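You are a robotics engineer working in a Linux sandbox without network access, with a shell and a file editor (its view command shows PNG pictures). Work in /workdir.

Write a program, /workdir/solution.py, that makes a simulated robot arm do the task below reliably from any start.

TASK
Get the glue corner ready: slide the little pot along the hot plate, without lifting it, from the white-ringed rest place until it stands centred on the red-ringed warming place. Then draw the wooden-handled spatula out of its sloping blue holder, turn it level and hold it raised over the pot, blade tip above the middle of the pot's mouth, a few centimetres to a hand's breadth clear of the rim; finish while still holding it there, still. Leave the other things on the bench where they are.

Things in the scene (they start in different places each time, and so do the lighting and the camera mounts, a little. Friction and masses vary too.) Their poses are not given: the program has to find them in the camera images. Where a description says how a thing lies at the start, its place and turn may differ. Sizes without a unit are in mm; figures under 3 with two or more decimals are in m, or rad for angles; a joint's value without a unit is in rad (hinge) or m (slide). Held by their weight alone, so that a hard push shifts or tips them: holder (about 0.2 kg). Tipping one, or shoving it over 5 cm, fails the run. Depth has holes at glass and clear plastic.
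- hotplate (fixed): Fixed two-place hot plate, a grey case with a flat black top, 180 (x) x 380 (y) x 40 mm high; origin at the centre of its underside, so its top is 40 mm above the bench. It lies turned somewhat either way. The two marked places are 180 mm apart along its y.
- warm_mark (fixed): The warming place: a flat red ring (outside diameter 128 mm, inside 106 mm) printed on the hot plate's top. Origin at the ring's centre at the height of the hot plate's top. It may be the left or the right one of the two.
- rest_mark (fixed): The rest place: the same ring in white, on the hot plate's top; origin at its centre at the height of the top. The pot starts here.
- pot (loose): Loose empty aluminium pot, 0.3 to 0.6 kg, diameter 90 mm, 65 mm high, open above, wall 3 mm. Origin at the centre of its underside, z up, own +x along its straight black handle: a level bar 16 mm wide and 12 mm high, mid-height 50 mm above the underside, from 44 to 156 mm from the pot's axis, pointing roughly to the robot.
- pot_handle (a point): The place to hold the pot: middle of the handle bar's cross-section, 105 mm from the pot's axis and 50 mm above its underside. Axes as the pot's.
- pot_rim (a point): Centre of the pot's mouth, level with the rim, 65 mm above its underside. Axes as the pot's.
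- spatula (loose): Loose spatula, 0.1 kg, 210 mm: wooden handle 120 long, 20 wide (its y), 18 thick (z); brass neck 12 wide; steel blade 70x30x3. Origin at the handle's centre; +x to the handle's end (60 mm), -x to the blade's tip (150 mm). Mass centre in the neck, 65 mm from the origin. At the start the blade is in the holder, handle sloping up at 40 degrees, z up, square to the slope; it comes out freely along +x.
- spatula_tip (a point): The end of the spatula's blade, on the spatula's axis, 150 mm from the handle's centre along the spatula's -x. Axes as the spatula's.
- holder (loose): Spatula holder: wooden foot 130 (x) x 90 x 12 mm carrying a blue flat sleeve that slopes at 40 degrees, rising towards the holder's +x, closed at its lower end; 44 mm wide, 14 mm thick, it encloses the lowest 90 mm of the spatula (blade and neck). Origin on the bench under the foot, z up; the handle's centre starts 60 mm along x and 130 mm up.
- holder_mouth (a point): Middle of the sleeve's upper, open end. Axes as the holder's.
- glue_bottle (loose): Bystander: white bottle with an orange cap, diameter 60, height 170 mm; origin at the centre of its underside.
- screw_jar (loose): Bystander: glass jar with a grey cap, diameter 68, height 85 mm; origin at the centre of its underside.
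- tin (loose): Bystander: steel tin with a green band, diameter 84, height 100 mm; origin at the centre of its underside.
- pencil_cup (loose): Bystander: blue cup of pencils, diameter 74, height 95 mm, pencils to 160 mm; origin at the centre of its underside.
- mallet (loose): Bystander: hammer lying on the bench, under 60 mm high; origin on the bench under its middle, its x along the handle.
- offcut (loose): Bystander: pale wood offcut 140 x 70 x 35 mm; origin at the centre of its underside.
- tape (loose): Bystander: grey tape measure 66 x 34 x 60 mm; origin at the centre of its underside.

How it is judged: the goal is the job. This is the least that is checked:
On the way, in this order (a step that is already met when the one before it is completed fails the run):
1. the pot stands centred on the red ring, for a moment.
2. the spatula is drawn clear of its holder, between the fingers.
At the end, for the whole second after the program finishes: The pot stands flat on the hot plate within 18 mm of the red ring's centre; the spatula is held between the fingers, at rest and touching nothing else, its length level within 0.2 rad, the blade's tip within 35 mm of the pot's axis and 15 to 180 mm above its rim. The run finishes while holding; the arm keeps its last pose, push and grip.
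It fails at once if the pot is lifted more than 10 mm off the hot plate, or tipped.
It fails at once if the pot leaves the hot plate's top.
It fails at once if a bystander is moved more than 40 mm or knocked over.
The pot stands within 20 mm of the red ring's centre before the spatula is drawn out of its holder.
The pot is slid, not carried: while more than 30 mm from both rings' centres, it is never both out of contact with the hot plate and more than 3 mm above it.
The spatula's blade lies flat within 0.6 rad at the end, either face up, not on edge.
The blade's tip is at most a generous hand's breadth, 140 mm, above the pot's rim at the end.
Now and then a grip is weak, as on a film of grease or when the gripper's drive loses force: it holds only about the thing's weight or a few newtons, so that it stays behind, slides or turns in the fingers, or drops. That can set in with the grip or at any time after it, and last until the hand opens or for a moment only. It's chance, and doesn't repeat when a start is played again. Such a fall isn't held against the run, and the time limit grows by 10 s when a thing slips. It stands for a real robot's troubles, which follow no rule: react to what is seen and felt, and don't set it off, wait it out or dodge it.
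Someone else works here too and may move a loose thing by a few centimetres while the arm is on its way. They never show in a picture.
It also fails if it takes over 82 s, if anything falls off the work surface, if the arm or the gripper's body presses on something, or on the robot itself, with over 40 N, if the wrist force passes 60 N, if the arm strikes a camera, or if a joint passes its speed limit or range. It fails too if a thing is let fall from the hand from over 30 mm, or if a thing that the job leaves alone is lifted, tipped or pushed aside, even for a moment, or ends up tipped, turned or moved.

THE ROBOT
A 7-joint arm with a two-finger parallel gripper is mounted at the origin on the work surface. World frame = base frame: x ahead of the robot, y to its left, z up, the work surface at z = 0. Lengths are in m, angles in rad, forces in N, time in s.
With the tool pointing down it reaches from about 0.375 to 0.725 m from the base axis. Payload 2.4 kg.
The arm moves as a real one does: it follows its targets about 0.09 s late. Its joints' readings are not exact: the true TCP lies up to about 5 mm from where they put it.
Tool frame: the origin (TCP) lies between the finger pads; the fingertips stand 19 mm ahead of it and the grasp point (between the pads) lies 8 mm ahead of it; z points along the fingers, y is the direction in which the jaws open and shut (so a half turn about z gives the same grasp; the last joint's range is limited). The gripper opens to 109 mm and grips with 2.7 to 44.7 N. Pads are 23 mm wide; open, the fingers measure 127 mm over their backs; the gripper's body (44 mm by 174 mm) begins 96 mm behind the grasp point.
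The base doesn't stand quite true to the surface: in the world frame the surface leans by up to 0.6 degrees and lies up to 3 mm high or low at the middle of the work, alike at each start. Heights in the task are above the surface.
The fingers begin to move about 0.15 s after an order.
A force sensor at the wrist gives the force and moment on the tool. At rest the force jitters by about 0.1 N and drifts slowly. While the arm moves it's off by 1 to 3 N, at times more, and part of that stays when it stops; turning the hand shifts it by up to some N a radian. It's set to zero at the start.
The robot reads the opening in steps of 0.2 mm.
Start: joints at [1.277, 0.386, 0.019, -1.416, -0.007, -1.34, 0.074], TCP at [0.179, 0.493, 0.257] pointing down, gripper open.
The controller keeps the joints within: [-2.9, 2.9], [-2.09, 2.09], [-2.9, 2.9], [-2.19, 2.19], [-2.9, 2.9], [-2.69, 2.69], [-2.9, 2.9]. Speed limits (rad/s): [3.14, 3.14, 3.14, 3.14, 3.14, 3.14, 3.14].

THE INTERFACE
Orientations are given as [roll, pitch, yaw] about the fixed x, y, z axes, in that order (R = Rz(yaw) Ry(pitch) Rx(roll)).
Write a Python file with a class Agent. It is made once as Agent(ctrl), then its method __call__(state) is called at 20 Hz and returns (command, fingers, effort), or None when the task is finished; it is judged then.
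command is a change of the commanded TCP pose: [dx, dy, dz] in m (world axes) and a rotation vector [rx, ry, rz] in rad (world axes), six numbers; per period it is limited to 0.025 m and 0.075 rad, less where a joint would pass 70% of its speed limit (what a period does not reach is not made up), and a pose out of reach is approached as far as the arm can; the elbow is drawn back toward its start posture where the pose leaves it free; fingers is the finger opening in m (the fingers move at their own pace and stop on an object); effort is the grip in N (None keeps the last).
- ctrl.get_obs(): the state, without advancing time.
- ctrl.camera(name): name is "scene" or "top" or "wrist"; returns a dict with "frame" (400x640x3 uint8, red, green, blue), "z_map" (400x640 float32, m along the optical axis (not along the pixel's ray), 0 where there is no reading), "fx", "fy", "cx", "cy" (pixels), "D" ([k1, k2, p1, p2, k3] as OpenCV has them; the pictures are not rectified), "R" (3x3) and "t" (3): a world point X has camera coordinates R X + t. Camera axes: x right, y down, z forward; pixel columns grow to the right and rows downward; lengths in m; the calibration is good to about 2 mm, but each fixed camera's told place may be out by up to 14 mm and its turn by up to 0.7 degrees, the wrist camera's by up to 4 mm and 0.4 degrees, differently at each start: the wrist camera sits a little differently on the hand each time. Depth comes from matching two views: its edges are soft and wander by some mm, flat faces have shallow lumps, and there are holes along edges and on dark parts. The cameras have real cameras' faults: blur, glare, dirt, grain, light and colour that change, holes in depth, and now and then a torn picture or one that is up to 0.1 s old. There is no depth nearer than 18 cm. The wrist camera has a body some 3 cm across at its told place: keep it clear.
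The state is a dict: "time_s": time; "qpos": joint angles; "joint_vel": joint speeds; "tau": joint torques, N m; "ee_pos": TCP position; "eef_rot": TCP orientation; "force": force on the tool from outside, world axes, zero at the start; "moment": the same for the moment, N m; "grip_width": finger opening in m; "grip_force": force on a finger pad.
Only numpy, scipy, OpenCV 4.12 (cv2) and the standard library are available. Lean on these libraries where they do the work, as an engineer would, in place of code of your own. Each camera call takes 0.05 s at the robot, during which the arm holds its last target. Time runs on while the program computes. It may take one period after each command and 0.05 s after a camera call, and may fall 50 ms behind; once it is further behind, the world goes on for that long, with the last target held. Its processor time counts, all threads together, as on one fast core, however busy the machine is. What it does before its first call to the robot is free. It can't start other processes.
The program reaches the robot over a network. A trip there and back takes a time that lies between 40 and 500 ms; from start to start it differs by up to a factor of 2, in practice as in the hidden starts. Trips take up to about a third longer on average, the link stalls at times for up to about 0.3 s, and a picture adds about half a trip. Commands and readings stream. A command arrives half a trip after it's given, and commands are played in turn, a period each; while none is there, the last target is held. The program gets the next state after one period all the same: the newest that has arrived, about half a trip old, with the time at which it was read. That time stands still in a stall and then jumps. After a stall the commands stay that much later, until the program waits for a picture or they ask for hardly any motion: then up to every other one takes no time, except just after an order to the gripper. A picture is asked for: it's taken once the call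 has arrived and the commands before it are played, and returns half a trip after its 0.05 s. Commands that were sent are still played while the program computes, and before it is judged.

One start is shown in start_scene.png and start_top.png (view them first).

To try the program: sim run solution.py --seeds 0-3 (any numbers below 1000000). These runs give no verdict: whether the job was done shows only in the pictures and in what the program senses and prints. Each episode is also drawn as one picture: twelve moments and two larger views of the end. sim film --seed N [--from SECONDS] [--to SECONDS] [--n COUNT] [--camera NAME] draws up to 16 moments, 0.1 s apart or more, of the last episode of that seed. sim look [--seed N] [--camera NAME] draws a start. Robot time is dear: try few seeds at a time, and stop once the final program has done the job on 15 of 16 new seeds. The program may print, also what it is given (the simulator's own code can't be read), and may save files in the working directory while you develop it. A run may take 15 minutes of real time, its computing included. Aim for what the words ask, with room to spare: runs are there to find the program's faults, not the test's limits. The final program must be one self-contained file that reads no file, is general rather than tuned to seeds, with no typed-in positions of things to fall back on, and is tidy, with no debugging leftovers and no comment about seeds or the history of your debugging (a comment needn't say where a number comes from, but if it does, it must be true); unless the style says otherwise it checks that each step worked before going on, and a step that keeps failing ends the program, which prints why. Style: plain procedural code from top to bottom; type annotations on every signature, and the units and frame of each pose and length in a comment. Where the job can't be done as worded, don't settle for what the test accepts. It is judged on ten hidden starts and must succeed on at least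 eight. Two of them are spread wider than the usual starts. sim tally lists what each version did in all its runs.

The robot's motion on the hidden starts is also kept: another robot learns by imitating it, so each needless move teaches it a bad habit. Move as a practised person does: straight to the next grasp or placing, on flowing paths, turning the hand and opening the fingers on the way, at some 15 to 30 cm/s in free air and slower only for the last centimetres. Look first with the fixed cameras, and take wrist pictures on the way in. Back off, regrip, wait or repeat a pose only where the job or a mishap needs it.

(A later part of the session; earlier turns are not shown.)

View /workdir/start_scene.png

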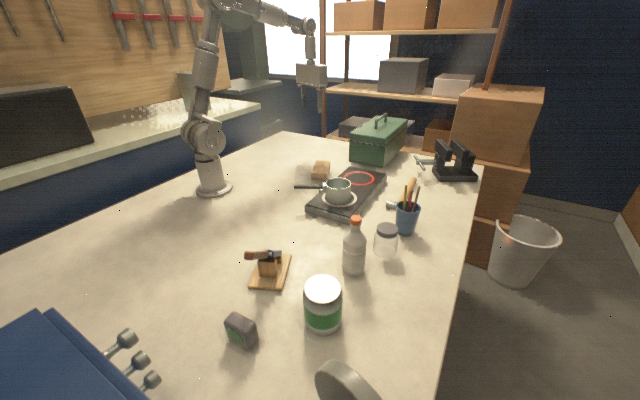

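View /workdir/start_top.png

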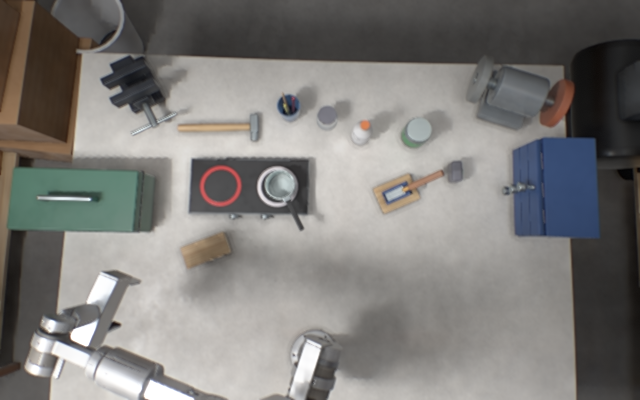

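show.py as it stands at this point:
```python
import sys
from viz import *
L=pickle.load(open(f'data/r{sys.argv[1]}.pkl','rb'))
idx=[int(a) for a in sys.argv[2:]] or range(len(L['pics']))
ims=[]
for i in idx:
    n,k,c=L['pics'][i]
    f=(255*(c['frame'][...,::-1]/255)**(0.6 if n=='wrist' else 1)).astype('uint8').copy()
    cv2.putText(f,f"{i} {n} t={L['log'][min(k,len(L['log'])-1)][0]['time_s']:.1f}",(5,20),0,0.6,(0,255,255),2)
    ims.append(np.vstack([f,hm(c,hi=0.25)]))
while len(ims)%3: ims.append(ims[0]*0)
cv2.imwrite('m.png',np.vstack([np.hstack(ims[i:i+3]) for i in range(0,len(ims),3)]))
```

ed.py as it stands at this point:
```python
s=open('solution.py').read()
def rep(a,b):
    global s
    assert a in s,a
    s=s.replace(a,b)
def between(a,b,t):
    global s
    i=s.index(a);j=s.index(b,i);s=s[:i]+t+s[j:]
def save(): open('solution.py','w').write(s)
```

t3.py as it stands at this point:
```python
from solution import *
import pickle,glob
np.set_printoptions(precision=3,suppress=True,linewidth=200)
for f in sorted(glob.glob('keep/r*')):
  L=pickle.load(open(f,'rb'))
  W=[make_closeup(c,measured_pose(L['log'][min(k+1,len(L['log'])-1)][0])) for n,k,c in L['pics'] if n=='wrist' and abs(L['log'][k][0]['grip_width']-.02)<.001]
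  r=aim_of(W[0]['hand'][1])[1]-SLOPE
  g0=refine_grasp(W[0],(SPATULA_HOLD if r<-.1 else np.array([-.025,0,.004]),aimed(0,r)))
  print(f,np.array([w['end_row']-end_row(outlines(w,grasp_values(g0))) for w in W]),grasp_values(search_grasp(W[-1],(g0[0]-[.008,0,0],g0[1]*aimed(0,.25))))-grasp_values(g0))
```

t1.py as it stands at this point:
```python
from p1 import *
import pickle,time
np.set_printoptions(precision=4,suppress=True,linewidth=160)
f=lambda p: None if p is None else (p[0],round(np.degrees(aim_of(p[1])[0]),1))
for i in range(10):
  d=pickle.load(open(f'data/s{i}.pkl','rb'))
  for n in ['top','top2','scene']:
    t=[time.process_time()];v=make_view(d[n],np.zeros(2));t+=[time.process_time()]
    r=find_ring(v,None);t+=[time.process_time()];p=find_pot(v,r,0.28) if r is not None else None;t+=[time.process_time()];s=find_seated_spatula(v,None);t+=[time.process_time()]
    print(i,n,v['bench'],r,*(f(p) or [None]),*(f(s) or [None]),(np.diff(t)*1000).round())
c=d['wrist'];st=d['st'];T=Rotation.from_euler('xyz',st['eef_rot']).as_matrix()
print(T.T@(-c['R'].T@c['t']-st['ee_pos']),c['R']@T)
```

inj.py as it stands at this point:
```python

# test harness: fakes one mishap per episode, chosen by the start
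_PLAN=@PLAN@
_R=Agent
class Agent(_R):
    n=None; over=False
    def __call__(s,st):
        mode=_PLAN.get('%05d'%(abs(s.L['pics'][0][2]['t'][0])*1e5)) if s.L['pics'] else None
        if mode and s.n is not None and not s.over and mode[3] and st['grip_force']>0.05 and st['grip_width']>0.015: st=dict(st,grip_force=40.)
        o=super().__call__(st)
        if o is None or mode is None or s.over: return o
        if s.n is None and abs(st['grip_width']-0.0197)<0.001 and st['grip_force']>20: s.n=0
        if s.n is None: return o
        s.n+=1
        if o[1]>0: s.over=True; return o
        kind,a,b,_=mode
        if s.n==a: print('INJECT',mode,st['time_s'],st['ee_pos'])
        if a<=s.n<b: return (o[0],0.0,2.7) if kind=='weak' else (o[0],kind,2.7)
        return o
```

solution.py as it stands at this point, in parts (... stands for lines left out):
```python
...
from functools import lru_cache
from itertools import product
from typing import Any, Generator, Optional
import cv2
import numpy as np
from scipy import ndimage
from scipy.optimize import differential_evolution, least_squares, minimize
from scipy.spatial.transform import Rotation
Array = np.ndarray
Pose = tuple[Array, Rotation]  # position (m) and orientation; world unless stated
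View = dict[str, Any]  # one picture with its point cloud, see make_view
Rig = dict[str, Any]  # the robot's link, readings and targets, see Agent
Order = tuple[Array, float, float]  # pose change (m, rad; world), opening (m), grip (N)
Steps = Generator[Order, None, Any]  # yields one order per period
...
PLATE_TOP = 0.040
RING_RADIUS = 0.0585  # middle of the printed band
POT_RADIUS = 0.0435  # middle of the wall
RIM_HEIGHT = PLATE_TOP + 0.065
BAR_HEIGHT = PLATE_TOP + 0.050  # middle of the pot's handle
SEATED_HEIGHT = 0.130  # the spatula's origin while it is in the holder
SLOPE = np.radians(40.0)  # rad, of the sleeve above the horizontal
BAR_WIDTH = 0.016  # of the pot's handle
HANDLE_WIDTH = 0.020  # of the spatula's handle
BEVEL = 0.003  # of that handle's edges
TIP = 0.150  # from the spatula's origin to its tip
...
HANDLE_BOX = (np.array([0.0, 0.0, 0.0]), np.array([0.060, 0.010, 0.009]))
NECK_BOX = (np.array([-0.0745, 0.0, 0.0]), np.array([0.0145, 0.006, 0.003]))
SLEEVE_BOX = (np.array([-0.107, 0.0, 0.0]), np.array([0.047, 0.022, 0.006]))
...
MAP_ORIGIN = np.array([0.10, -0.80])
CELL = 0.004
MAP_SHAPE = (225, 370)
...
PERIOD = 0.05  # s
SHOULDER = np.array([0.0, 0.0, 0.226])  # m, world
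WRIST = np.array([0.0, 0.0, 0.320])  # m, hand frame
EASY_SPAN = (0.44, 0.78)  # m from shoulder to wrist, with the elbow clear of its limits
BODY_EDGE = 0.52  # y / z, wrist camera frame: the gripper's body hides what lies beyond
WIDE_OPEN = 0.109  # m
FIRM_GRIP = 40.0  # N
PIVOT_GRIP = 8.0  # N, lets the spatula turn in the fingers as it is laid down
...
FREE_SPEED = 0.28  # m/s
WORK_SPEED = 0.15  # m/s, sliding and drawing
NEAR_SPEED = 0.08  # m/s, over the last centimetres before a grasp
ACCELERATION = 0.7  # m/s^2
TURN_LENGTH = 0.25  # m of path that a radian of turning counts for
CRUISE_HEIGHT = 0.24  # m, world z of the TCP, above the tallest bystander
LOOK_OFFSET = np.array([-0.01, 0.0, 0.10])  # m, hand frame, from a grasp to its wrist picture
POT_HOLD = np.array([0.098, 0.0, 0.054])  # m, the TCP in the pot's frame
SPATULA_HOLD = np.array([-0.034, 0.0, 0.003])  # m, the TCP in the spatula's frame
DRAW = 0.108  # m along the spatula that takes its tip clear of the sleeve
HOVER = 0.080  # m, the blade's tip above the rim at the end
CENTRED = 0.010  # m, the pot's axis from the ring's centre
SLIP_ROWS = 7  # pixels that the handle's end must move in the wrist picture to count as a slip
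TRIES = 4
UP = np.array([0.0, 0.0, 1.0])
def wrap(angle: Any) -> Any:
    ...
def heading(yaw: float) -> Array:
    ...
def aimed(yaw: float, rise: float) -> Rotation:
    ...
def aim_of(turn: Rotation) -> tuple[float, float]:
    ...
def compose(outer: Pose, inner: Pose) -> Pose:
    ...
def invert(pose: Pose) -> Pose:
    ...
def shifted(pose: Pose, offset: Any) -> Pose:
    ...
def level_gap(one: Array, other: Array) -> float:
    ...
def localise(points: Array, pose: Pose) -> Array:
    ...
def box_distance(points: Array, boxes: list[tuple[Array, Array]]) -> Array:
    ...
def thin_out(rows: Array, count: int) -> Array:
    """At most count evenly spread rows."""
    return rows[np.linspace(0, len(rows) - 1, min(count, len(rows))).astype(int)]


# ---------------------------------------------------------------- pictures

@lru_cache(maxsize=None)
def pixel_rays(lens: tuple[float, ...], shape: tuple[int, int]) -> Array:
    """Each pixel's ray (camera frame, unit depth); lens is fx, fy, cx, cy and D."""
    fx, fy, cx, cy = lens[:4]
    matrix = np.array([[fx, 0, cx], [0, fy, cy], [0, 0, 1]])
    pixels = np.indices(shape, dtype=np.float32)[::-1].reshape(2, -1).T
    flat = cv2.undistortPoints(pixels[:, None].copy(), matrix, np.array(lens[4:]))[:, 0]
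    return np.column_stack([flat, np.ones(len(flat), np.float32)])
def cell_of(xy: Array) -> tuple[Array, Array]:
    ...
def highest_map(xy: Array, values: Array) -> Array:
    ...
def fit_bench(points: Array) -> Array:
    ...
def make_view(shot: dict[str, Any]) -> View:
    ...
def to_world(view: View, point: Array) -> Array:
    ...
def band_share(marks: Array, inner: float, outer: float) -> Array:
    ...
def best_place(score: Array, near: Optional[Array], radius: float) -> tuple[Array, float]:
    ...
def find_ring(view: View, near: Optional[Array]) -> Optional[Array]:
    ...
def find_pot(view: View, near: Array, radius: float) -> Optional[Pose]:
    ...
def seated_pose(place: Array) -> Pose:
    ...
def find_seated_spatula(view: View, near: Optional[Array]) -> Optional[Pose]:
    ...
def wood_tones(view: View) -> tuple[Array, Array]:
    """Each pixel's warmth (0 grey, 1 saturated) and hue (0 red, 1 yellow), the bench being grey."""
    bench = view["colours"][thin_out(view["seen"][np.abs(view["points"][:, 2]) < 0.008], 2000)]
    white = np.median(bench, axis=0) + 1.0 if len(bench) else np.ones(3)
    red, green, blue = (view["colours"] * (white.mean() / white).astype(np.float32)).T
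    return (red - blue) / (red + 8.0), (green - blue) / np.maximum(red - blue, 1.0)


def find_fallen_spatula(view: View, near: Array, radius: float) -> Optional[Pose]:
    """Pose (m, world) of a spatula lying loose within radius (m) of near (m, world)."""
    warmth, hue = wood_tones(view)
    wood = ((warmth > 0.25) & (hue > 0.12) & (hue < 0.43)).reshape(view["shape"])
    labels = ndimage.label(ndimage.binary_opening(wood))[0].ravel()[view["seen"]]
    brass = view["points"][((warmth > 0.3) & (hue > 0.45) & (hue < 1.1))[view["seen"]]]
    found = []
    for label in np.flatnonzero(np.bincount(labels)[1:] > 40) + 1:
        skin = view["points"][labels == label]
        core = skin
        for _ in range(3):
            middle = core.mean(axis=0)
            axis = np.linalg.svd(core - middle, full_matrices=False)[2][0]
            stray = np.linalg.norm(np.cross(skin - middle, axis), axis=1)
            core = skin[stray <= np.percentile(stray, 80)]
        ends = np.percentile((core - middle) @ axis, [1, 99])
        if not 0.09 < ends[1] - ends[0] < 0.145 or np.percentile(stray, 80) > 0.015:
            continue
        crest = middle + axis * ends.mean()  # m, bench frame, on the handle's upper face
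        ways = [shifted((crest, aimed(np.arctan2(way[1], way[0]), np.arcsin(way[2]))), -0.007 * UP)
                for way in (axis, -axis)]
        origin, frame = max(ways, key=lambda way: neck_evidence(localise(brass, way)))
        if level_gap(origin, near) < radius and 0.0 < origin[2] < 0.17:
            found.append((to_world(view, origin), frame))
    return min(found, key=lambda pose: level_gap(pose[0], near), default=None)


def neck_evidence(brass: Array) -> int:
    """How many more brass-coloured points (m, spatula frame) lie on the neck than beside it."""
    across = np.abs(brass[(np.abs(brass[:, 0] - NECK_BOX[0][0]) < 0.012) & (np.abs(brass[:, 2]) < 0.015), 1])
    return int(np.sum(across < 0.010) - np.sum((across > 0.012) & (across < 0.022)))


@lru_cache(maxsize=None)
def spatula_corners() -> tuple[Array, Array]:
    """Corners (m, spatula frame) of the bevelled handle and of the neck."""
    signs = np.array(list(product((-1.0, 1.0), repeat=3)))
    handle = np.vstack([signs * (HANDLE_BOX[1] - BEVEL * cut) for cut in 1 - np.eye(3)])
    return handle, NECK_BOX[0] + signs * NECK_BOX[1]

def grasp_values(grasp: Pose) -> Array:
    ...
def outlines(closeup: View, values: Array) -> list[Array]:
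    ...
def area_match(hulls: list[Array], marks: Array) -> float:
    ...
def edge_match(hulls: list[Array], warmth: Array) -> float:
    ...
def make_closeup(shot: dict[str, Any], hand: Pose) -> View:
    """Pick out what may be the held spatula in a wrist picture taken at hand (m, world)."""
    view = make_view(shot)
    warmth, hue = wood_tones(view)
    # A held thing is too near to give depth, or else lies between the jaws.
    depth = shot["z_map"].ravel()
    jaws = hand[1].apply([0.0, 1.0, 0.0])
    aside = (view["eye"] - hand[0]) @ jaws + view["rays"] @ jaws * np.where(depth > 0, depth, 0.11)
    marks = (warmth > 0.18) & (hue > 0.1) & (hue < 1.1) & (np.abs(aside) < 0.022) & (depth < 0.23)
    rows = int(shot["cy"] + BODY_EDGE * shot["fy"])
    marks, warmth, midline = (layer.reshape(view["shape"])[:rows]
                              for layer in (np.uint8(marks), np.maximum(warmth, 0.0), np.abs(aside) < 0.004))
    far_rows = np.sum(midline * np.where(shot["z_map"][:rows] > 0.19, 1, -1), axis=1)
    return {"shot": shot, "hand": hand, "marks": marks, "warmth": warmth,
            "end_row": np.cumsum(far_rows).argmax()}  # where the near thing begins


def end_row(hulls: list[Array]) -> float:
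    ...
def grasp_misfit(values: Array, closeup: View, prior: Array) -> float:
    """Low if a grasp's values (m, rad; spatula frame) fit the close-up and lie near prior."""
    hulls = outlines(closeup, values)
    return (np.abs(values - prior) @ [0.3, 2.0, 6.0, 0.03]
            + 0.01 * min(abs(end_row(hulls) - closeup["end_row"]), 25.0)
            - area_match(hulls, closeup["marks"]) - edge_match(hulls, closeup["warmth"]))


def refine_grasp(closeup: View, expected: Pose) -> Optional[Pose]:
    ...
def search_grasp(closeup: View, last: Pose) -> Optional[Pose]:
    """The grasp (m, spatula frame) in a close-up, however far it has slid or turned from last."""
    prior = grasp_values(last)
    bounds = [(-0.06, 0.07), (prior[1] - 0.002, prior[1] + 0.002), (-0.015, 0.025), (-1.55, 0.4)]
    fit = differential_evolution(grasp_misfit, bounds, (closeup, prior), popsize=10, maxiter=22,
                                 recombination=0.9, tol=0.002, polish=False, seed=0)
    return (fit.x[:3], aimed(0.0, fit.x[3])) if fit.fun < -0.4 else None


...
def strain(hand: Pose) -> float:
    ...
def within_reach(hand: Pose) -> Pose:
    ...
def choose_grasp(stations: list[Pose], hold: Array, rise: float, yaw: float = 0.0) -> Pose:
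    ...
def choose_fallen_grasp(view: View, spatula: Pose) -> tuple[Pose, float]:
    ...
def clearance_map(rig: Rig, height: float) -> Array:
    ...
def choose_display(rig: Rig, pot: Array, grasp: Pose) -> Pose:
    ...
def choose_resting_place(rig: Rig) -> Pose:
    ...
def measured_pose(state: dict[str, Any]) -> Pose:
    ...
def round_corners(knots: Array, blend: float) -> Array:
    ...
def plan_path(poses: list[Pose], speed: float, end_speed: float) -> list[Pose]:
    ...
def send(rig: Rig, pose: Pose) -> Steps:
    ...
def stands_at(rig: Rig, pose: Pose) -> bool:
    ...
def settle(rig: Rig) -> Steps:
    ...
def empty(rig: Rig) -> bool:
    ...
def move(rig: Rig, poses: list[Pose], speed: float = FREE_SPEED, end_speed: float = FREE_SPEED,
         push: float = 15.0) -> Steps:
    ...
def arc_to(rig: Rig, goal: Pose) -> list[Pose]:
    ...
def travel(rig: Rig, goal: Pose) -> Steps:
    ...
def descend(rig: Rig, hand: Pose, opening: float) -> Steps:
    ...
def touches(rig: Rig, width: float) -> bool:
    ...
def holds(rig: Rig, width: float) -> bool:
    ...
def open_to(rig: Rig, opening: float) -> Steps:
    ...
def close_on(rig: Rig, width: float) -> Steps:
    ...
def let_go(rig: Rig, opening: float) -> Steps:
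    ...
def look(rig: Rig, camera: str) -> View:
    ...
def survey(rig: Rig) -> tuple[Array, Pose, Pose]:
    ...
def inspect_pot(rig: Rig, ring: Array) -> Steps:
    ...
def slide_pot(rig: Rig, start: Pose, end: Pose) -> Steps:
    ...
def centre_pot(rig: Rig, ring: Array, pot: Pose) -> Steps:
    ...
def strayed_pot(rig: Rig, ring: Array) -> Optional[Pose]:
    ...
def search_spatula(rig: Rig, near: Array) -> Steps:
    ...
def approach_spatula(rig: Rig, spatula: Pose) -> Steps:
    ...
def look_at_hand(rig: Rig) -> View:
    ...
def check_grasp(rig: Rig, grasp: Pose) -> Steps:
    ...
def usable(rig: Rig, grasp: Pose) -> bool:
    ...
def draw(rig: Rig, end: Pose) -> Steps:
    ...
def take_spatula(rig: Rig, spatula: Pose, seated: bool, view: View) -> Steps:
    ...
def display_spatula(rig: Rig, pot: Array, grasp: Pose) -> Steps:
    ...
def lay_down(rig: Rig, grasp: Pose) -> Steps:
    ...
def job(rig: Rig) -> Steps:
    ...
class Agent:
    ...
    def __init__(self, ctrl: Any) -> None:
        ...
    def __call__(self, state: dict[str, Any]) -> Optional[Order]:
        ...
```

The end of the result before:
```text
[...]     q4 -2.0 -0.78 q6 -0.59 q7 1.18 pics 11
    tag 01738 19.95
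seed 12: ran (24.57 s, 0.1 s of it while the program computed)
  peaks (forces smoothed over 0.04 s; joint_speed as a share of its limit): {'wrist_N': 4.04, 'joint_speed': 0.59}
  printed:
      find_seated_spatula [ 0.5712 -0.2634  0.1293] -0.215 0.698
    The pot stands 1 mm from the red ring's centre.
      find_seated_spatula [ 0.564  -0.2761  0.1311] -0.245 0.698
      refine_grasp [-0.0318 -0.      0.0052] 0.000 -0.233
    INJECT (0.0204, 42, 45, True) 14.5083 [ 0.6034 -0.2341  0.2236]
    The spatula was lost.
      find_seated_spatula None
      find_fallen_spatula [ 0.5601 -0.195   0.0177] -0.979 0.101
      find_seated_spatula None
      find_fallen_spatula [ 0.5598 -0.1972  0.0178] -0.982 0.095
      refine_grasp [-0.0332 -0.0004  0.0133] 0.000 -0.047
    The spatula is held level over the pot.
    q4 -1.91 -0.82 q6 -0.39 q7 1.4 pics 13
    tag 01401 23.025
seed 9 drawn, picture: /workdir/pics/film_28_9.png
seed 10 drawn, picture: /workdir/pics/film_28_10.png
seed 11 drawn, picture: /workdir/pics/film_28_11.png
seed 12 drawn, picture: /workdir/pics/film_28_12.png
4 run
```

```bash
cd /workdir; for f in data/r02343 data/r01907 data/r01401; do cp $f.pkl keep/i$(basename $f).pkl; done; python3 show.py 02343 5 7 9 10 11 13; sim film --seed 9 --from 11.5 --to 22 --n 16
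```

View /workdir/m.png

```text
picture: /workdir/pics/part_0_9.png
```

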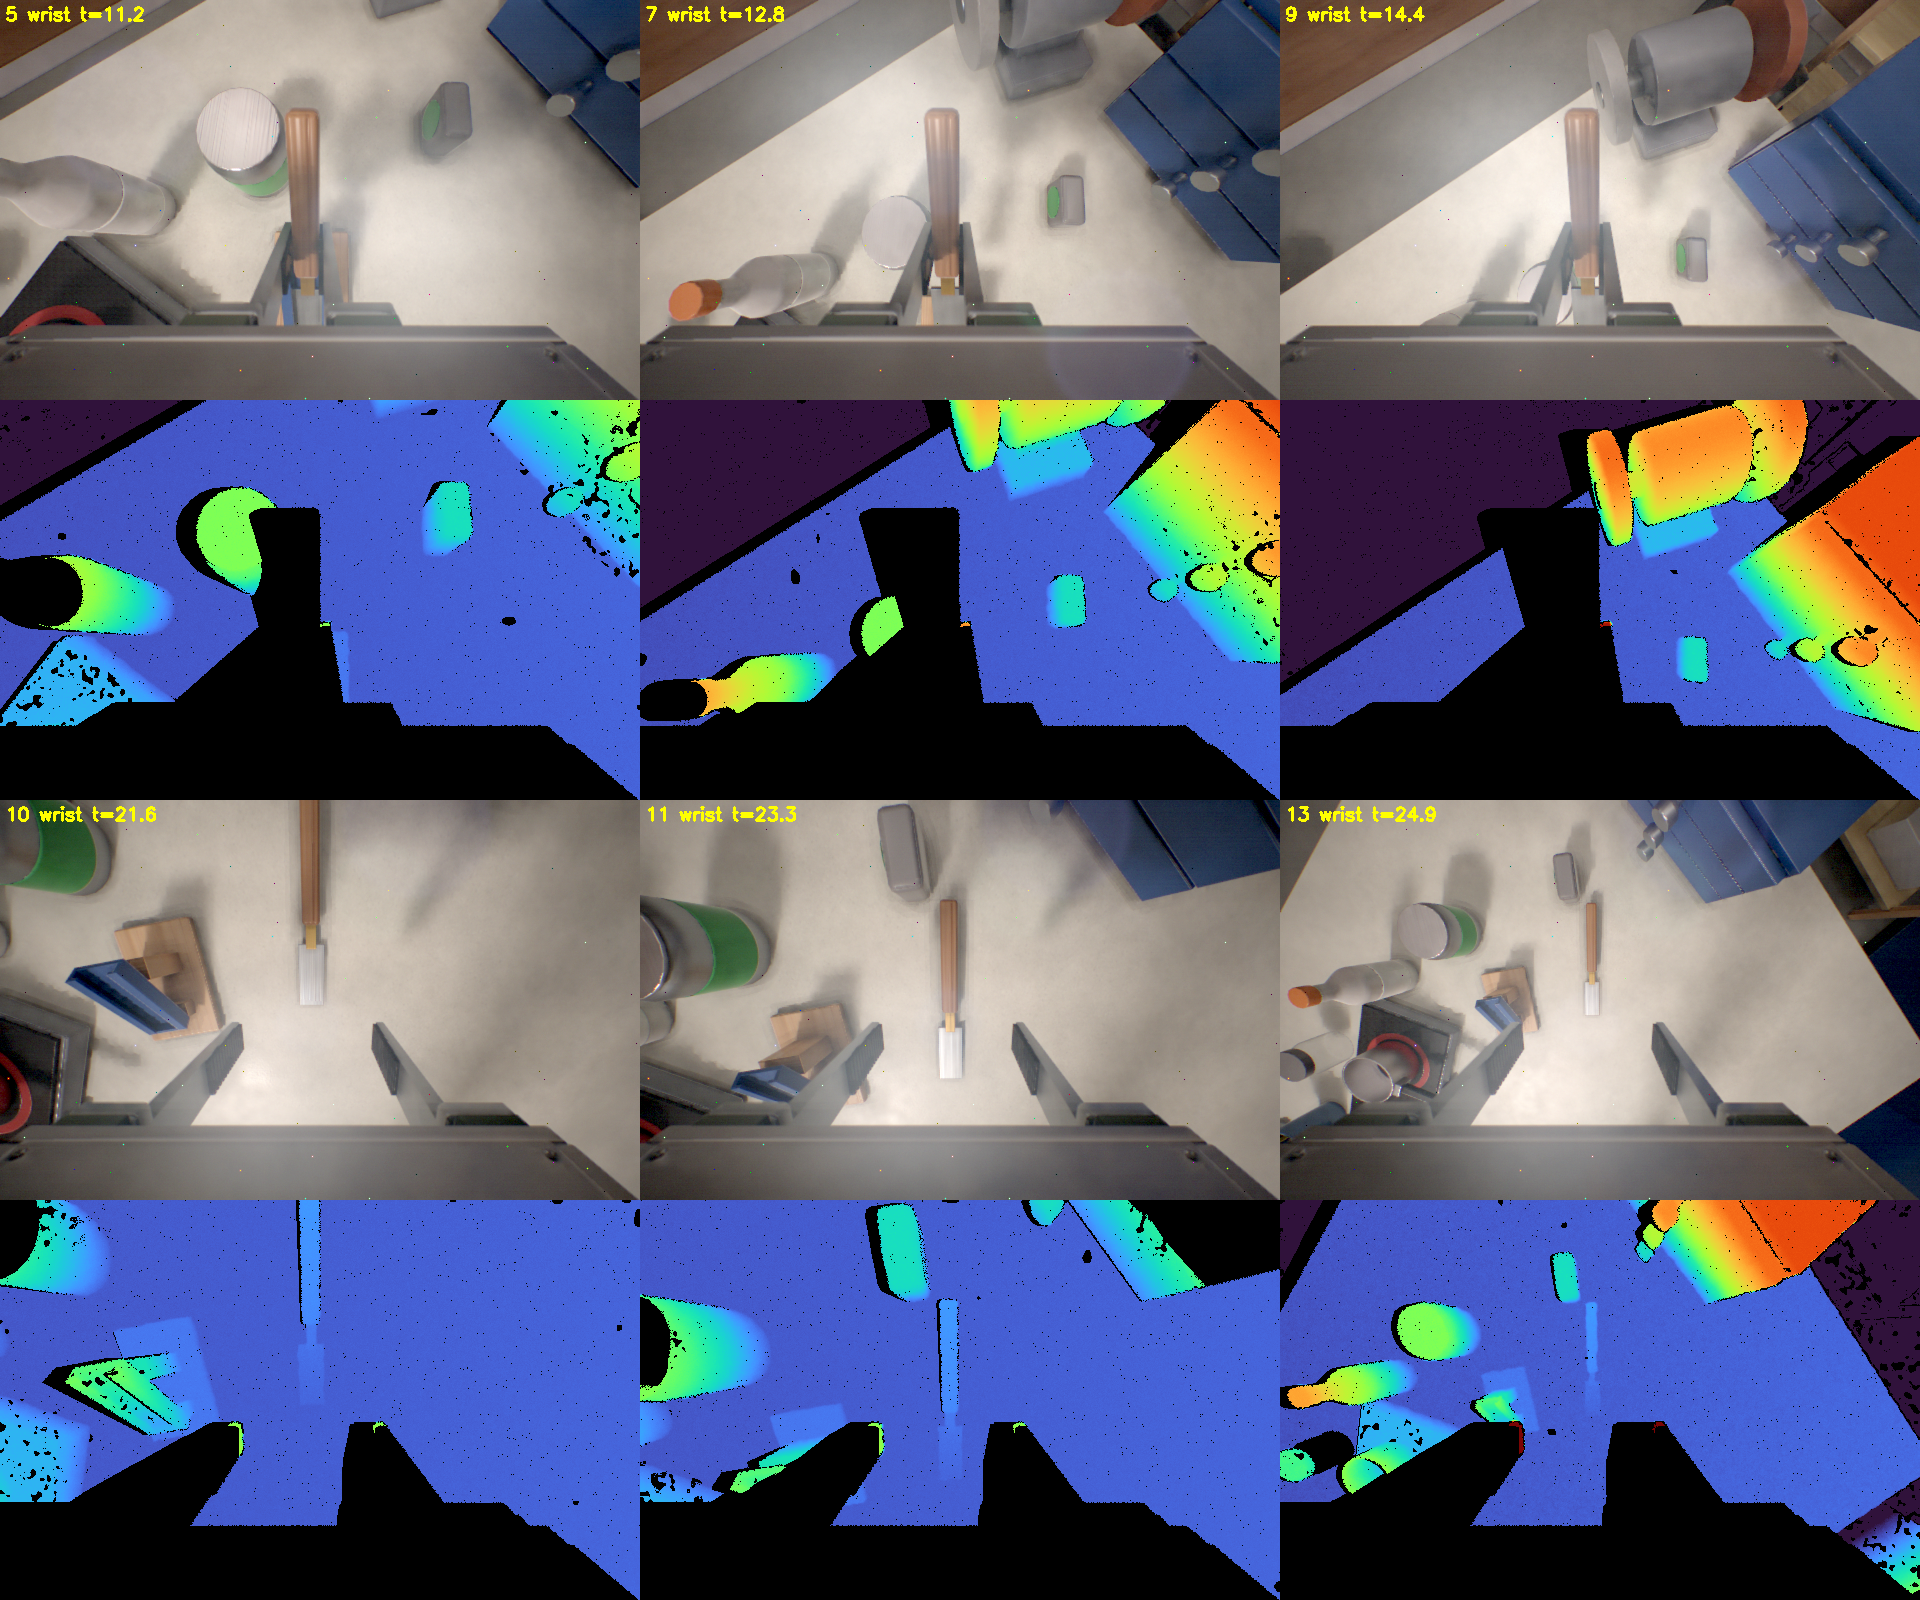

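```bash
cd /workdir; python3 - <<'E'
from ed import *
between('''    aside = (view["eye"]''','''    return {"shot"''','''    aside, near_aside = (np.abs((view["eye"] - hand[0]) @ jaws + view["rays"] @ jaws * at)
                         for at in (np.where(depth > 0, depth, 0.11), 0.11))  # m from the jaws' middle
    marks = (warmth > 0.14) & (hue > 0.1) & (hue < 1.1) & (aside < 0.022) & (depth < 0.23)
    rows = int(shot["cy"] + BODY_EDGE * shot["fy"])
    marks, warmth, midline = (layer.reshape(view["shape"])[:rows]
                              for layer in (np.uint8(marks), np.maximum(warmth, 0.0), near_aside < 0.003))
    far_rows = np.sum(midline * np.where(shot["z_map"][:rows] > 0.19, 4, -1), axis=1)
''')
rep('closeup["end_row"]), 25.0)','closeup["end_row"]), 50.0)')
rep('''np.cumsum(far_rows).argmax()}''','''np.cumsum(far_rows).argmax() + 1}''')
rep("polish=False, seed=0)","polish=False, seed=0,\n                                 x0=np.clip(prior, *np.transpose(bounds) + [[1e-6], [-1e-6]]))")
between("def find_fallen_spatula","def neck_evidence","")
rep('''@lru_cache(maxsize=None)
def spatula_corners''','''def fit_bar(skin: Array) -> tuple[Array, Array, float, float]:
    """Middle, direction, length and half width (m, the points' frame) of a bar's points."""
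    core = skin
    for _ in range(3):
        middle = core.mean(axis=0)
        axis = np.linalg.svd(core - middle, full_matrices=False)[2][0]
        stray = np.linalg.norm(np.cross(skin - middle, axis), axis=1)
        core = skin[stray <= np.percentile(stray, 80)]
    ends = np.percentile((core - middle) @ axis, [1, 99])
    return middle + axis * ends.mean(), axis, ends[1] - ends[0], np.percentile(stray, 80)


def find_fallen_spatula(view: View, near: Array, radius: float) -> Optional[Pose]:
    """Pose (m, world) of a spatula lying loose within radius (m) of near (m, world)."""
    warmth, hue = wood_tones(view)
    points, seen = view["points"], view["seen"]
    brass = points[((warmth > 0.15) & (hue > 0.48) & (hue < 1.1))[seen] & (points[:, 2] > 0.004)]
    brown = (hue > 0.12) & (hue < 0.43)
    brown[seen[points[:, 2] < 0.006]] = False
    found = []
    for floor in (0.35, 0.22, 0.14, 0.08):  # glare and smudges wash the colour out
        wood = np.uint8(brown & (warmth > floor)).reshape(view["shape"])
        labels = cv2.connectedComponents(cv2.medianBlur(wood, 5))[1].ravel()[seen]
        for label in np.flatnonzero(np.bincount(labels)[1:] > 60) + 1:
            crest, axis, length, half_width = fit_bar(thin_out(points[labels == label], 500))
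            if (abs(length - 0.118) > 0.028 or half_width > 0.015 or crest[2] > 0.17
                    or level_gap(crest, near) > radius):
                continue
            for way in (axis, -axis):
                origin, frame = shifted((crest, aimed(np.arctan2(way[1], way[0]), np.arcsin(way[2]))),
                                        -0.007 * UP)
                neck = neck_evidence(localise(brass, (origin, frame))) / np.sum(labels == label)
                cost = abs(length - 0.118) + 0.1 * level_gap(origin, near) - min(neck, 0.04)
                found.append((cost, (to_world(view, origin), frame)))
    return min(found, key=lambda option: option[0])[1] if found else None


@lru_cache(maxsize=None)
def spatula_corners''')
save()
E
cat > t4.py <<'E'
from solution import *
import pickle,glob,time
np.set_printoptions(precision=3,suppress=True,linewidth=200)
F=lambda g: g and np.r_[g[0],aim_of(g[1])].round(3).tolist()
for f in sorted(glob.glob('keep/*')):
  L=pickle.load(open(f,'rb'))
  for i,(n,k,c) in enumerate(L['pics']):
    st=L['log'][k][0]
    if n=='wrist' and st['grip_width']>.1 and i>2 and (i>5 or st['ee_pos'][1]<-.15):
      v=make_view(c);t=time.process_time();g=find_fallen_spatula(v,st['ee_pos'],.5);t=time.process_time()-t
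      print(f,i,F(g),F(find_seated_spatula(v,None)),round(t,2))
for i in range(10):
  d=pickle.load(open(f'data/s{i}.pkl','rb'))
  print(i,*[F(find_fallen_spatula(make_view(d[n]),np.array([.5,0.05,0]),.5)) for n in ('top','scene')])
E
export OPENBLAS_NUM_THREADS=1; python3 t3.py; python3 t4.py
```

```text
keep/r00018.pkl [-0.791 -0.573  0.246] [ 0.001 -0.     0.    -0.012]
keep/r00272.pkl [ 0.009 -1.535] [-0.001  0.     0.003  0.024]
keep/r00930.pkl [-0.713 -0.906 -2.164] [ 0.    -0.001  0.001  0.014]
keep/r01401.pkl [ 0.005 -0.158 -0.322] [-0.    -0.    -0.002 -0.013]
keep/r01427.pkl [-0.101 -0.076 -1.2  ] [-0.    -0.001 -0.    -0.034]
keep/r01738.pkl [-0.059 -1.388 -2.973] [-0.002 -0.002 -0.004 -0.045]
keep/r01907.pkl [-0.894  0.134 -0.224] [ 0.    -0.    -0.001 -0.04 ]
keep/r02343.pkl [-0.198 -0.373 -1.18 ] [ 0.001 -0.001  0.001 -0.014]
keep/r02431.pkl [-0.474 -1.442 -0.516] [-0.001 -0.    -0.001 -0.025]
keep/r03159.pkl [-0.612 -1.406 -3.285] [-0.001  0.     0.    -0.001]
keep/r03607.pkl [-0.017  0.485  0.963] [ 0.001 -0.     0.001  0.007]
keep/r03745.pkl [-0.588 -1.886] [-0.001  0.    -0.002 -0.05 ]
keep/r04498.pkl [-0.481 -0.15  -1.147] [ 0.    -0.001  0.001  0.012]
keep/r05892.pkl [-0.146 -1.769 -1.84  -1.19 ] [ 0.    -0.001  0.001  0.003]
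keep/ir01401.pkl 3 [0.559, -0.276, 0.13, -0.228, 0.697] [0.564, -0.276, 0.131, -0.245, 0.698] 0.02
keep/ir01401.pkl 8 [0.559, -0.197, 0.018, -0.98, 0.097] None 0.02
Traceback (most recent call last):
  File "/workdir/t4.py", line 8, in <module>
    st=L['log'][k][0]
       ~~~~~~~~^^^
IndexError: list index out of range
```

```bash
cd /workdir; sed -i "s/st=L\['log'\]\[k\]\[0\]/st=L['log'][min(k,len(L['log'])-1)][0]/" t4.py; OPENBLAS_NUM_THREADS=1 python3 t4.py
```

```text
keep/ir01401.pkl 3 [0.559, -0.276, 0.13, -0.228, 0.697] [0.564, -0.276, 0.131, -0.245, 0.698] 0.02
keep/ir01401.pkl 8 [0.559, -0.197, 0.018, -0.98, 0.097] None 0.02
keep/ir01907.pkl 3 [0.521, -0.343, 0.126, -0.482, 0.689] [0.522, -0.341, 0.124, -0.47, 0.698] 0.02
keep/ir01907.pkl 7 [0.57, -0.105, 0.009, -1.227, 0.072] None 0.02
keep/ir01907.pkl 8 [0.572, -0.107, 0.011, -1.228, 0.07] None 0.02
keep/ir02343.pkl 3 [0.58, -0.269, 0.13, -0.593, 0.696] [0.581, -0.269, 0.129, -0.61, 0.698] 0.02
keep/ir02343.pkl 10 [0.48, -0.427, 0.015, -0.777, 0.075] None 0.02
keep/ir02343.pkl 11 [0.494, -0.44, 0.016, -0.792, 0.065] None 0.02
keep/ir02343.pkl 12 [0.493, -0.44, 0.016, -0.788, 0.07] None 0.02
keep/ir02343.pkl 13 [0.484, -0.433, 0.015, -0.787, 0.069] None 0.02
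keep/ir02343.pkl 14 None None 0.01
keep/ir02343.pkl 15 None None 0.01
keep/ir02343.pkl 16 [0.485, -0.433, 0.015, -0.779, 0.072] None 0.02
keep/ir02343.pkl 17 None None 0.01
keep/ir02343.pkl 18 [0.492, -0.439, 0.016, -0.815, 0.07] None 0.02
keep/ir02343.pkl 19 [0.485, -0.433, 0.015, -0.788, 0.069] None 0.02
keep/r00018.pkl 3 [0.584, -0.293, 0.131, -0.422, 0.691] [0.584, -0.292, 0.129, -0.429, 0.698] 0.02
keep/r00272.pkl 6 None None 0.01
keep/r00272.pkl 7 [0.416, -0.361, 0.06, 1.178, 1.333] [0.437, -0.388, 0.127, -1.042, 0.698] 0.02
keep/r00930.pkl 3 [0.478, -0.314, 0.128, -0.524, 0.691] [0.479, -0.314, 0.126, -0.511, 0.698] 0.02
keep/r01401.pkl 3 [0.562, -0.277, 0.132, -0.241, 0.689] [0.564, -0.276, 0.131, -0.242, 0.698] 0.02
keep/r01427.pkl 3 [0.678, -0.233, 0.12, 0.443, -0.974] [0.621, -0.231, 0.129, -0.438, 0.698] 0.02
keep/r01738.pkl 3 [0.628, -0.19, 0.125, 0.279, 0.69] [0.63, -0.187, 0.124, 0.31, 0.698] 0.02
keep/r01907.pkl 3 [0.521, -0.343, 0.126, -0.472, 0.69] [0.522, -0.342, 0.124, -0.47, 0.698] 0.01
keep/r02343.pkl 3 [0.58, -0.269, 0.13, -0.593, 0.696] [0.581, -0.269, 0.129, -0.61, 0.698] 0.02
keep/r02431.pkl 3 [0.58, -0.183, 0.13, 0.009, 0.692] [0.582, -0.182, 0.129, 0.015, 0.698] 0.02
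keep/r03159.pkl 4 [0.565, -0.393, 0.131, -0.984, 0.692] [0.568, -0.395, 0.13, -0.985, 0.698] 0.01
keep/r03607.pkl 3 [0.667, 0.045, 0.029, 1.727, -0.0] [0.647, -0.219, 0.128, -0.023, 0.698] 0.04
keep/r03745.pkl 6 [0.438, 0.177, 0.03, -1.436, -0.005] None 0.02
keep/r03745.pkl 7 [0.602, -0.31, 0.127, -0.297, 0.692] [0.604, -0.31, 0.126, -0.298, 0.698] 0.02
keep/r04498.pkl 3 [0.547, -0.158, 0.129, 0.017, 0.688] [0.548, -0.157, 0.128, 0.027, 0.698] 0.02
keep/r05892.pkl 3 None [0.547, -0.28, 0.13, 0.034, 0.698] 0.02
0 [0.648, -0.168, 0.129, -0.363, 0.756] None
1 [0.597, -0.293, 0.122, -0.33, 0.635] [0.733, -0.052, 0.124, -1.484, 0.542]
2 [0.751, -0.153, 0.132, -3.062, 1.094] None
3 [0.486, -0.401, 0.128, -1.194, 0.661] [0.491, -0.387, 0.111, 1.957, -0.831]
4 [0.585, -0.17, 0.108, 0.223, 0.703] [0.595, -0.181, 0.138, -2.845, -0.692]
5 [0.745, -0.148, 0.124, -0.225, -1.051] None
6 None [0.555, -0.289, 0.138, 0.038, 0.704]
7 [0.579, -0.398, 0.121, -0.989, 0.699] [0.574, -0.39, 0.132, -1.114, 0.736]
8 [0.552, -0.166, 0.126, 0.005, 0.681] [0.567, -0.169, 0.12, 0.048, 0.722]
9 None None
```

```bash
cd /workdir; python3 - <<'E'
from ed import *
between("def find_fallen_spatula","@lru_cache(maxsize=None)\ndef spatula_corners",'''def ridge_map(view: View) -> Array:
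    """How far (m) each map cell stands above its surroundings, counting narrow things only."""
    nearest = ndimage.distance_transform_edt(np.isnan(view["heights"]), return_indices=True)[1]
    return cv2.morphologyEx(view["heights"][tuple(nearest)], cv2.MORPH_TOPHAT,
                            cv2.getStructuringElement(cv2.MORPH_ELLIPSE, (13, 13)))


def find_fallen_spatula(view: View, near: Array, radius: float) -> Optional[Pose]:
    """Pose (m, world) of a spatula lying loose within radius (m) of near (m, world)."""
    warmth, hue = (tone[view["seen"]] for tone in wood_tones(view))
    points = view["points"]
    ridge = ridge_map(view)[cell_of(points[:, :2])]
    brass = (warmth > 0.15) & (hue > 0.48) & (hue < 1.1) & (points[:, 2] > 0.004)
    brown = (warmth > 0.08) & (hue > 0.12) & (hue < 0.45) & (points[:, 2] > 0.006)
    # Glare and smudges wash the colour out, so the handle is cut out in several ways.
    cuts = [brown & (warmth > floor) for floor in (0.35, 0.22, 0.14, 0.08)]
    cuts.append((ridge > 0.014) & (points[:, 2] > 0.013) & ~brass)
    found = []
    for cut in cuts:
        mask = np.zeros(view["shape"], np.uint8)
        mask.flat[view["seen"][cut]] = 1
        labels = cv2.connectedComponents(cv2.medianBlur(mask, 5))[1].ravel()[view["seen"]]
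        for label in np.flatnonzero(np.bincount(labels)[1:] > 60) + 1:
            part = np.flatnonzero(labels == label)
            crest, axis, length, half_width = fit_bar(points[thin_out(part, 500)])
            if (abs(length - 0.118) > 0.028 or not 0.005 < half_width < 0.015 or abs(axis[2]) > 0.75
                    or level_gap(crest, near) > radius or crest[2] > 0.17
                    or brown[part].mean() < 0.35 or np.median(ridge[part]) < 0.008):
                continue
            for way in (axis, -axis):
                frame = aimed(np.arctan2(way[1], way[0]), np.arcsin(way[2]))
                pose = shifted((crest, frame), -0.007 * UP)  # m, bench frame
                neck = neck_evidence(localise(points[brass], pose)) / len(part)
                cost = abs(length - 0.118) + 0.1 * level_gap(crest, near) - min(neck, 0.04)
                found.append((cost, (to_world(view, pose[0]), frame)))
    return min(found, key=lambda option: option[0])[1] if found else None


''')
save()
E
OPENBLAS_NUM_THREADS=1 python3 t4.py
cat > mk.sh <<'E'
cat solution.py rec.py > dev.py; sed "s/@PLAN@/$1/" inj.py >> dev.py
E
sed -i "s/(o\[0\],kind,2.7)/(o[0],kind,2.7)/" inj.py
sh mk.sh "{'02343':(0.0198,45,999,True),'01907':(0.026,78,86,False),'01738':(0.0199,4,999,True),'01401':(0.0199,55,58,True)}"; sim run dev.py --seeds 9-12
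```

```text
keep/ir01401.pkl 3 [0.559, -0.276, 0.129, -0.231, 0.699] [0.564, -0.276, 0.131, -0.245, 0.698] 0.03
keep/ir01401.pkl 8 [0.56, -0.197, 0.018, -0.971, 0.096] None 0.03
keep/ir01907.pkl 3 [0.521, -0.343, 0.126, -0.48, 0.69] [0.522, -0.341, 0.124, -0.47, 0.698] 0.03
keep/ir01907.pkl 7 [0.57, -0.106, 0.01, -1.227, 0.066] None 0.03
keep/ir01907.pkl 8 [0.572, -0.106, 0.011, -1.231, 0.072] None 0.03
keep/ir02343.pkl 3 [0.58, -0.268, 0.13, -0.603, 0.696] [0.581, -0.269, 0.129, -0.61, 0.698] 0.03
keep/ir02343.pkl 10 [0.48, -0.426, 0.015, -0.784, 0.074] None 0.03
keep/ir02343.pkl 11 [0.485, -0.432, 0.015, -0.774, 0.071] None 0.03
keep/ir02343.pkl 12 [0.485, -0.432, 0.015, -0.778, 0.075] None 0.03
keep/ir02343.pkl 13 [0.485, -0.433, 0.015, -0.789, 0.067] None 0.03
keep/ir02343.pkl 14 [0.485, -0.432, 0.015, -0.777, 0.071] None 0.02
keep/ir02343.pkl 15 [0.485, -0.432, 0.015, -0.789, 0.073] None 0.02
keep/ir02343.pkl 16 [0.485, -0.433, 0.015, -0.795, 0.066] None 0.03
keep/ir02343.pkl 17 [0.485, -0.432, 0.015, -0.786, 0.073] None 0.02
keep/ir02343.pkl 18 [0.485, -0.432, 0.015, -0.775, 0.072] None 0.02
keep/ir02343.pkl 19 [0.486, -0.433, 0.015, -0.779, 0.066] None 0.03
keep/r00018.pkl 3 [0.583, -0.293, 0.131, -0.436, 0.69] [0.584, -0.292, 0.129, -0.429, 0.698] 0.03
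keep/r00272.pkl 6 None None 0.02
keep/r00272.pkl 7 [0.432, -0.379, 0.12, -1.047, 0.726] [0.437, -0.388, 0.127, -1.042, 0.698] 0.03
keep/r00930.pkl 3 [0.478, -0.315, 0.128, -0.522, 0.687] [0.479, -0.314, 0.126, -0.511, 0.698] 0.03
keep/r01401.pkl 3 [0.562, -0.277, 0.132, -0.241, 0.691] [0.564, -0.276, 0.131, -0.242, 0.698] 0.03
keep/r01427.pkl 3 None [0.621, -0.231, 0.129, -0.438, 0.698] 0.03
keep/r01738.pkl 3 [0.629, -0.188, 0.126, 0.311, 0.688] [0.63, -0.187, 0.124, 0.31, 0.698] 0.03
keep/r01907.pkl 3 [0.521, -0.343, 0.126, -0.477, 0.688] [0.522, -0.342, 0.124, -0.47, 0.698] 0.03
keep/r02343.pkl 3 [0.58, -0.268, 0.13, -0.603, 0.696] [0.581, -0.269, 0.129, -0.61, 0.698] 0.03
keep/r02431.pkl 3 [0.58, -0.183, 0.13, 0.014, 0.692] [0.582, -0.182, 0.129, 0.015, 0.698] 0.03
keep/r03159.pkl 4 [0.564, -0.392, 0.129, -0.987, 0.695] [0.568, -0.395, 0.13, -0.985, 0.698] 0.02
keep/r03607.pkl 3 [0.637, -0.22, 0.122, -0.035, 0.707] [0.647, -0.219, 0.128, -0.023, 0.698] 0.04
keep/r03745.pkl 6 None None 0.03
keep/r03745.pkl 7 [0.602, -0.309, 0.127, -0.31, 0.694] [0.604, -0.31, 0.126, -0.298, 0.698] 0.03
keep/r04498.pkl 3 [0.547, -0.159, 0.129, 0.018, 0.69] [0.548, -0.157, 0.128, 0.027, 0.698] 0.04
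keep/r05892.pkl 3 None [0.547, -0.28, 0.13, 0.034, 0.698] 0.03
0 [0.647, -0.168, 0.129, -0.361, 0.76] None
1 [0.597, -0.293, 0.122, -0.33, 0.635] [0.619, -0.322, 0.131, 2.884, -0.709]
2 [0.45, -0.385, 0.133, -1.059, 0.705] None
3 [0.485, -0.399, 0.128, -1.182, 0.679] None
4 [0.585, -0.17, 0.108, 0.221, 0.691] [0.595, -0.181, 0.138, 0.299, 0.694]
5 [0.639, -0.22, 0.114, 3.082, -0.722] None
6 None [0.557, -0.289, 0.141, -3.092, -0.694]
7 [0.578, -0.396, 0.12, -0.986, 0.688] [0.575, -0.392, 0.136, -1.112, 0.716]
8 [0.551, -0.166, 0.126, 0.011, 0.68] [0.557, -0.169, 0.11, -3.102, -0.761]
9 None [0.368, 0.383, 0.019, -2.371, 0.012]
seed 9: ran (16.34 s, 0.1 s of it while the program computed)
  peaks (forces smoothed over 0.04 s; joint_speed as a share of its limit): {'wrist_N': 3.15, 'joint_speed': 0.58}
  printed:
      find_seated_spatula [ 0.5992 -0.2699  0.1347] -0.644 0.698
    The pot stands 5 mm from the red ring's centre.
      find_seated_spatula [ 0.5812 -0.2695  0.1287] -0.609 0.698
      refine_grasp [-0.0315  0.0019  0.0055] 0.000 -0.233
    INJECT (0.0198, 45, 999, True) 13.75 [ 0.6104 -0.2296  0.2324]
    The spatula is held level over the pot.
    q4 -1.83 -0.72 q6 -0.35 q7 1.16 pics 8
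    tag 02343 14.7417
seed 10: ran (22.41 s, 0.09 s of it while the program computed)
  peaks (forces smoothed over 0.04 s; joint_speed as a share of its limit): {'wrist_N': 5.91, 'joint_speed': 0.61}
  printed:
      find_seated_spatula [ 0.5257 -0.3355  0.127 ] -0.426 0.698
    The pot stands 1 mm from the red ring's centre.
      find_seated_spatula [ 0.5224 -0.3414  0.1242] -0.470 0.698
      refine_grasp [-0.0331 -0.0032  0.0037] 0.000 -0.233
    The fingers did not keep hold of the spatula.
      find_seated_spatula [ 0.5243 -0.3381  0.1241] -0.444 0.698
      refine_grasp [-0.0315 -0.0028  0.0035] 0.000 -0.233
    The spatula is held level over the pot.
    q4 -1.91 -0.86 q6 -0.33 q7 1.2 pics 11
    tag 01907 20.85
seed 11: ran (16.87 s, 0.11 s of it while the program computed)
  peaks (forces smoothed over 0.04 s; joint_speed as a share of its limit): {'wrist_N': 2.16, 'joint_speed': 0.52}
  printed:
      find_seated_spatula [ 0.6206 -0.1815  0.1348] 0.396 0.698
    The pot stands 5 mm from the red ring's centre.
      find_seated_spatula [ 0.63  -0.187  0.124] 0.332 0.698
      refine_grasp [-0.0325  0.0022  0.0035] 0.000 -0.233
    INJECT (0.0199, 4, 999, True) 11.9083 [ 0.604  -0.1957  0.1038]
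    The spatula is held level over the pot.
    q4 -2.0 -0.77 q6 -0.62 q7 1.18 pics 8
    tag 01738 15.1083
seed 12: ran (19.35 s, 0.28 s of it while the program computed)
  peaks (forces smoothed over 0.04 s; joint_speed as a share of its limit): {'wrist_N': 4.04, 'joint_speed': 0.59}
  printed:
      find_seated_spatula [ 0.5712 -0.2634  0.1293] -0.215 0.698
    The pot stands 1 mm from the red ring's centre.
      find_seated_spatula [ 0.564  -0.2761  0.1311] -0.245 0.698
      refine_grasp [-0.0315  0.      0.004 ] 0.000 -0.233
    INJECT (0.0199, 55, 58, True) 15.1583 [ 0.6019 -0.0552  0.2378]
      search_grasp [-0.0267  0.      0.004 ] 0.000 -0.358
    The spatula has shifted in the fingers.
    The spatula is held level over the pot.
    q4 -1.91 -0.82 q6 -0.39 q7 1.25 pics 11
    tag 01401 17.7833
seed 9 drawn, picture: /workdir/pics/film_32_9.png
seed 10 drawn, picture: /workdir/pics/film_32_10.png
seed 11 drawn, picture: /workdir/pics/film_32_11.png
seed 12 drawn, picture: /workdir/pics/film_32_12.png
4 run
```

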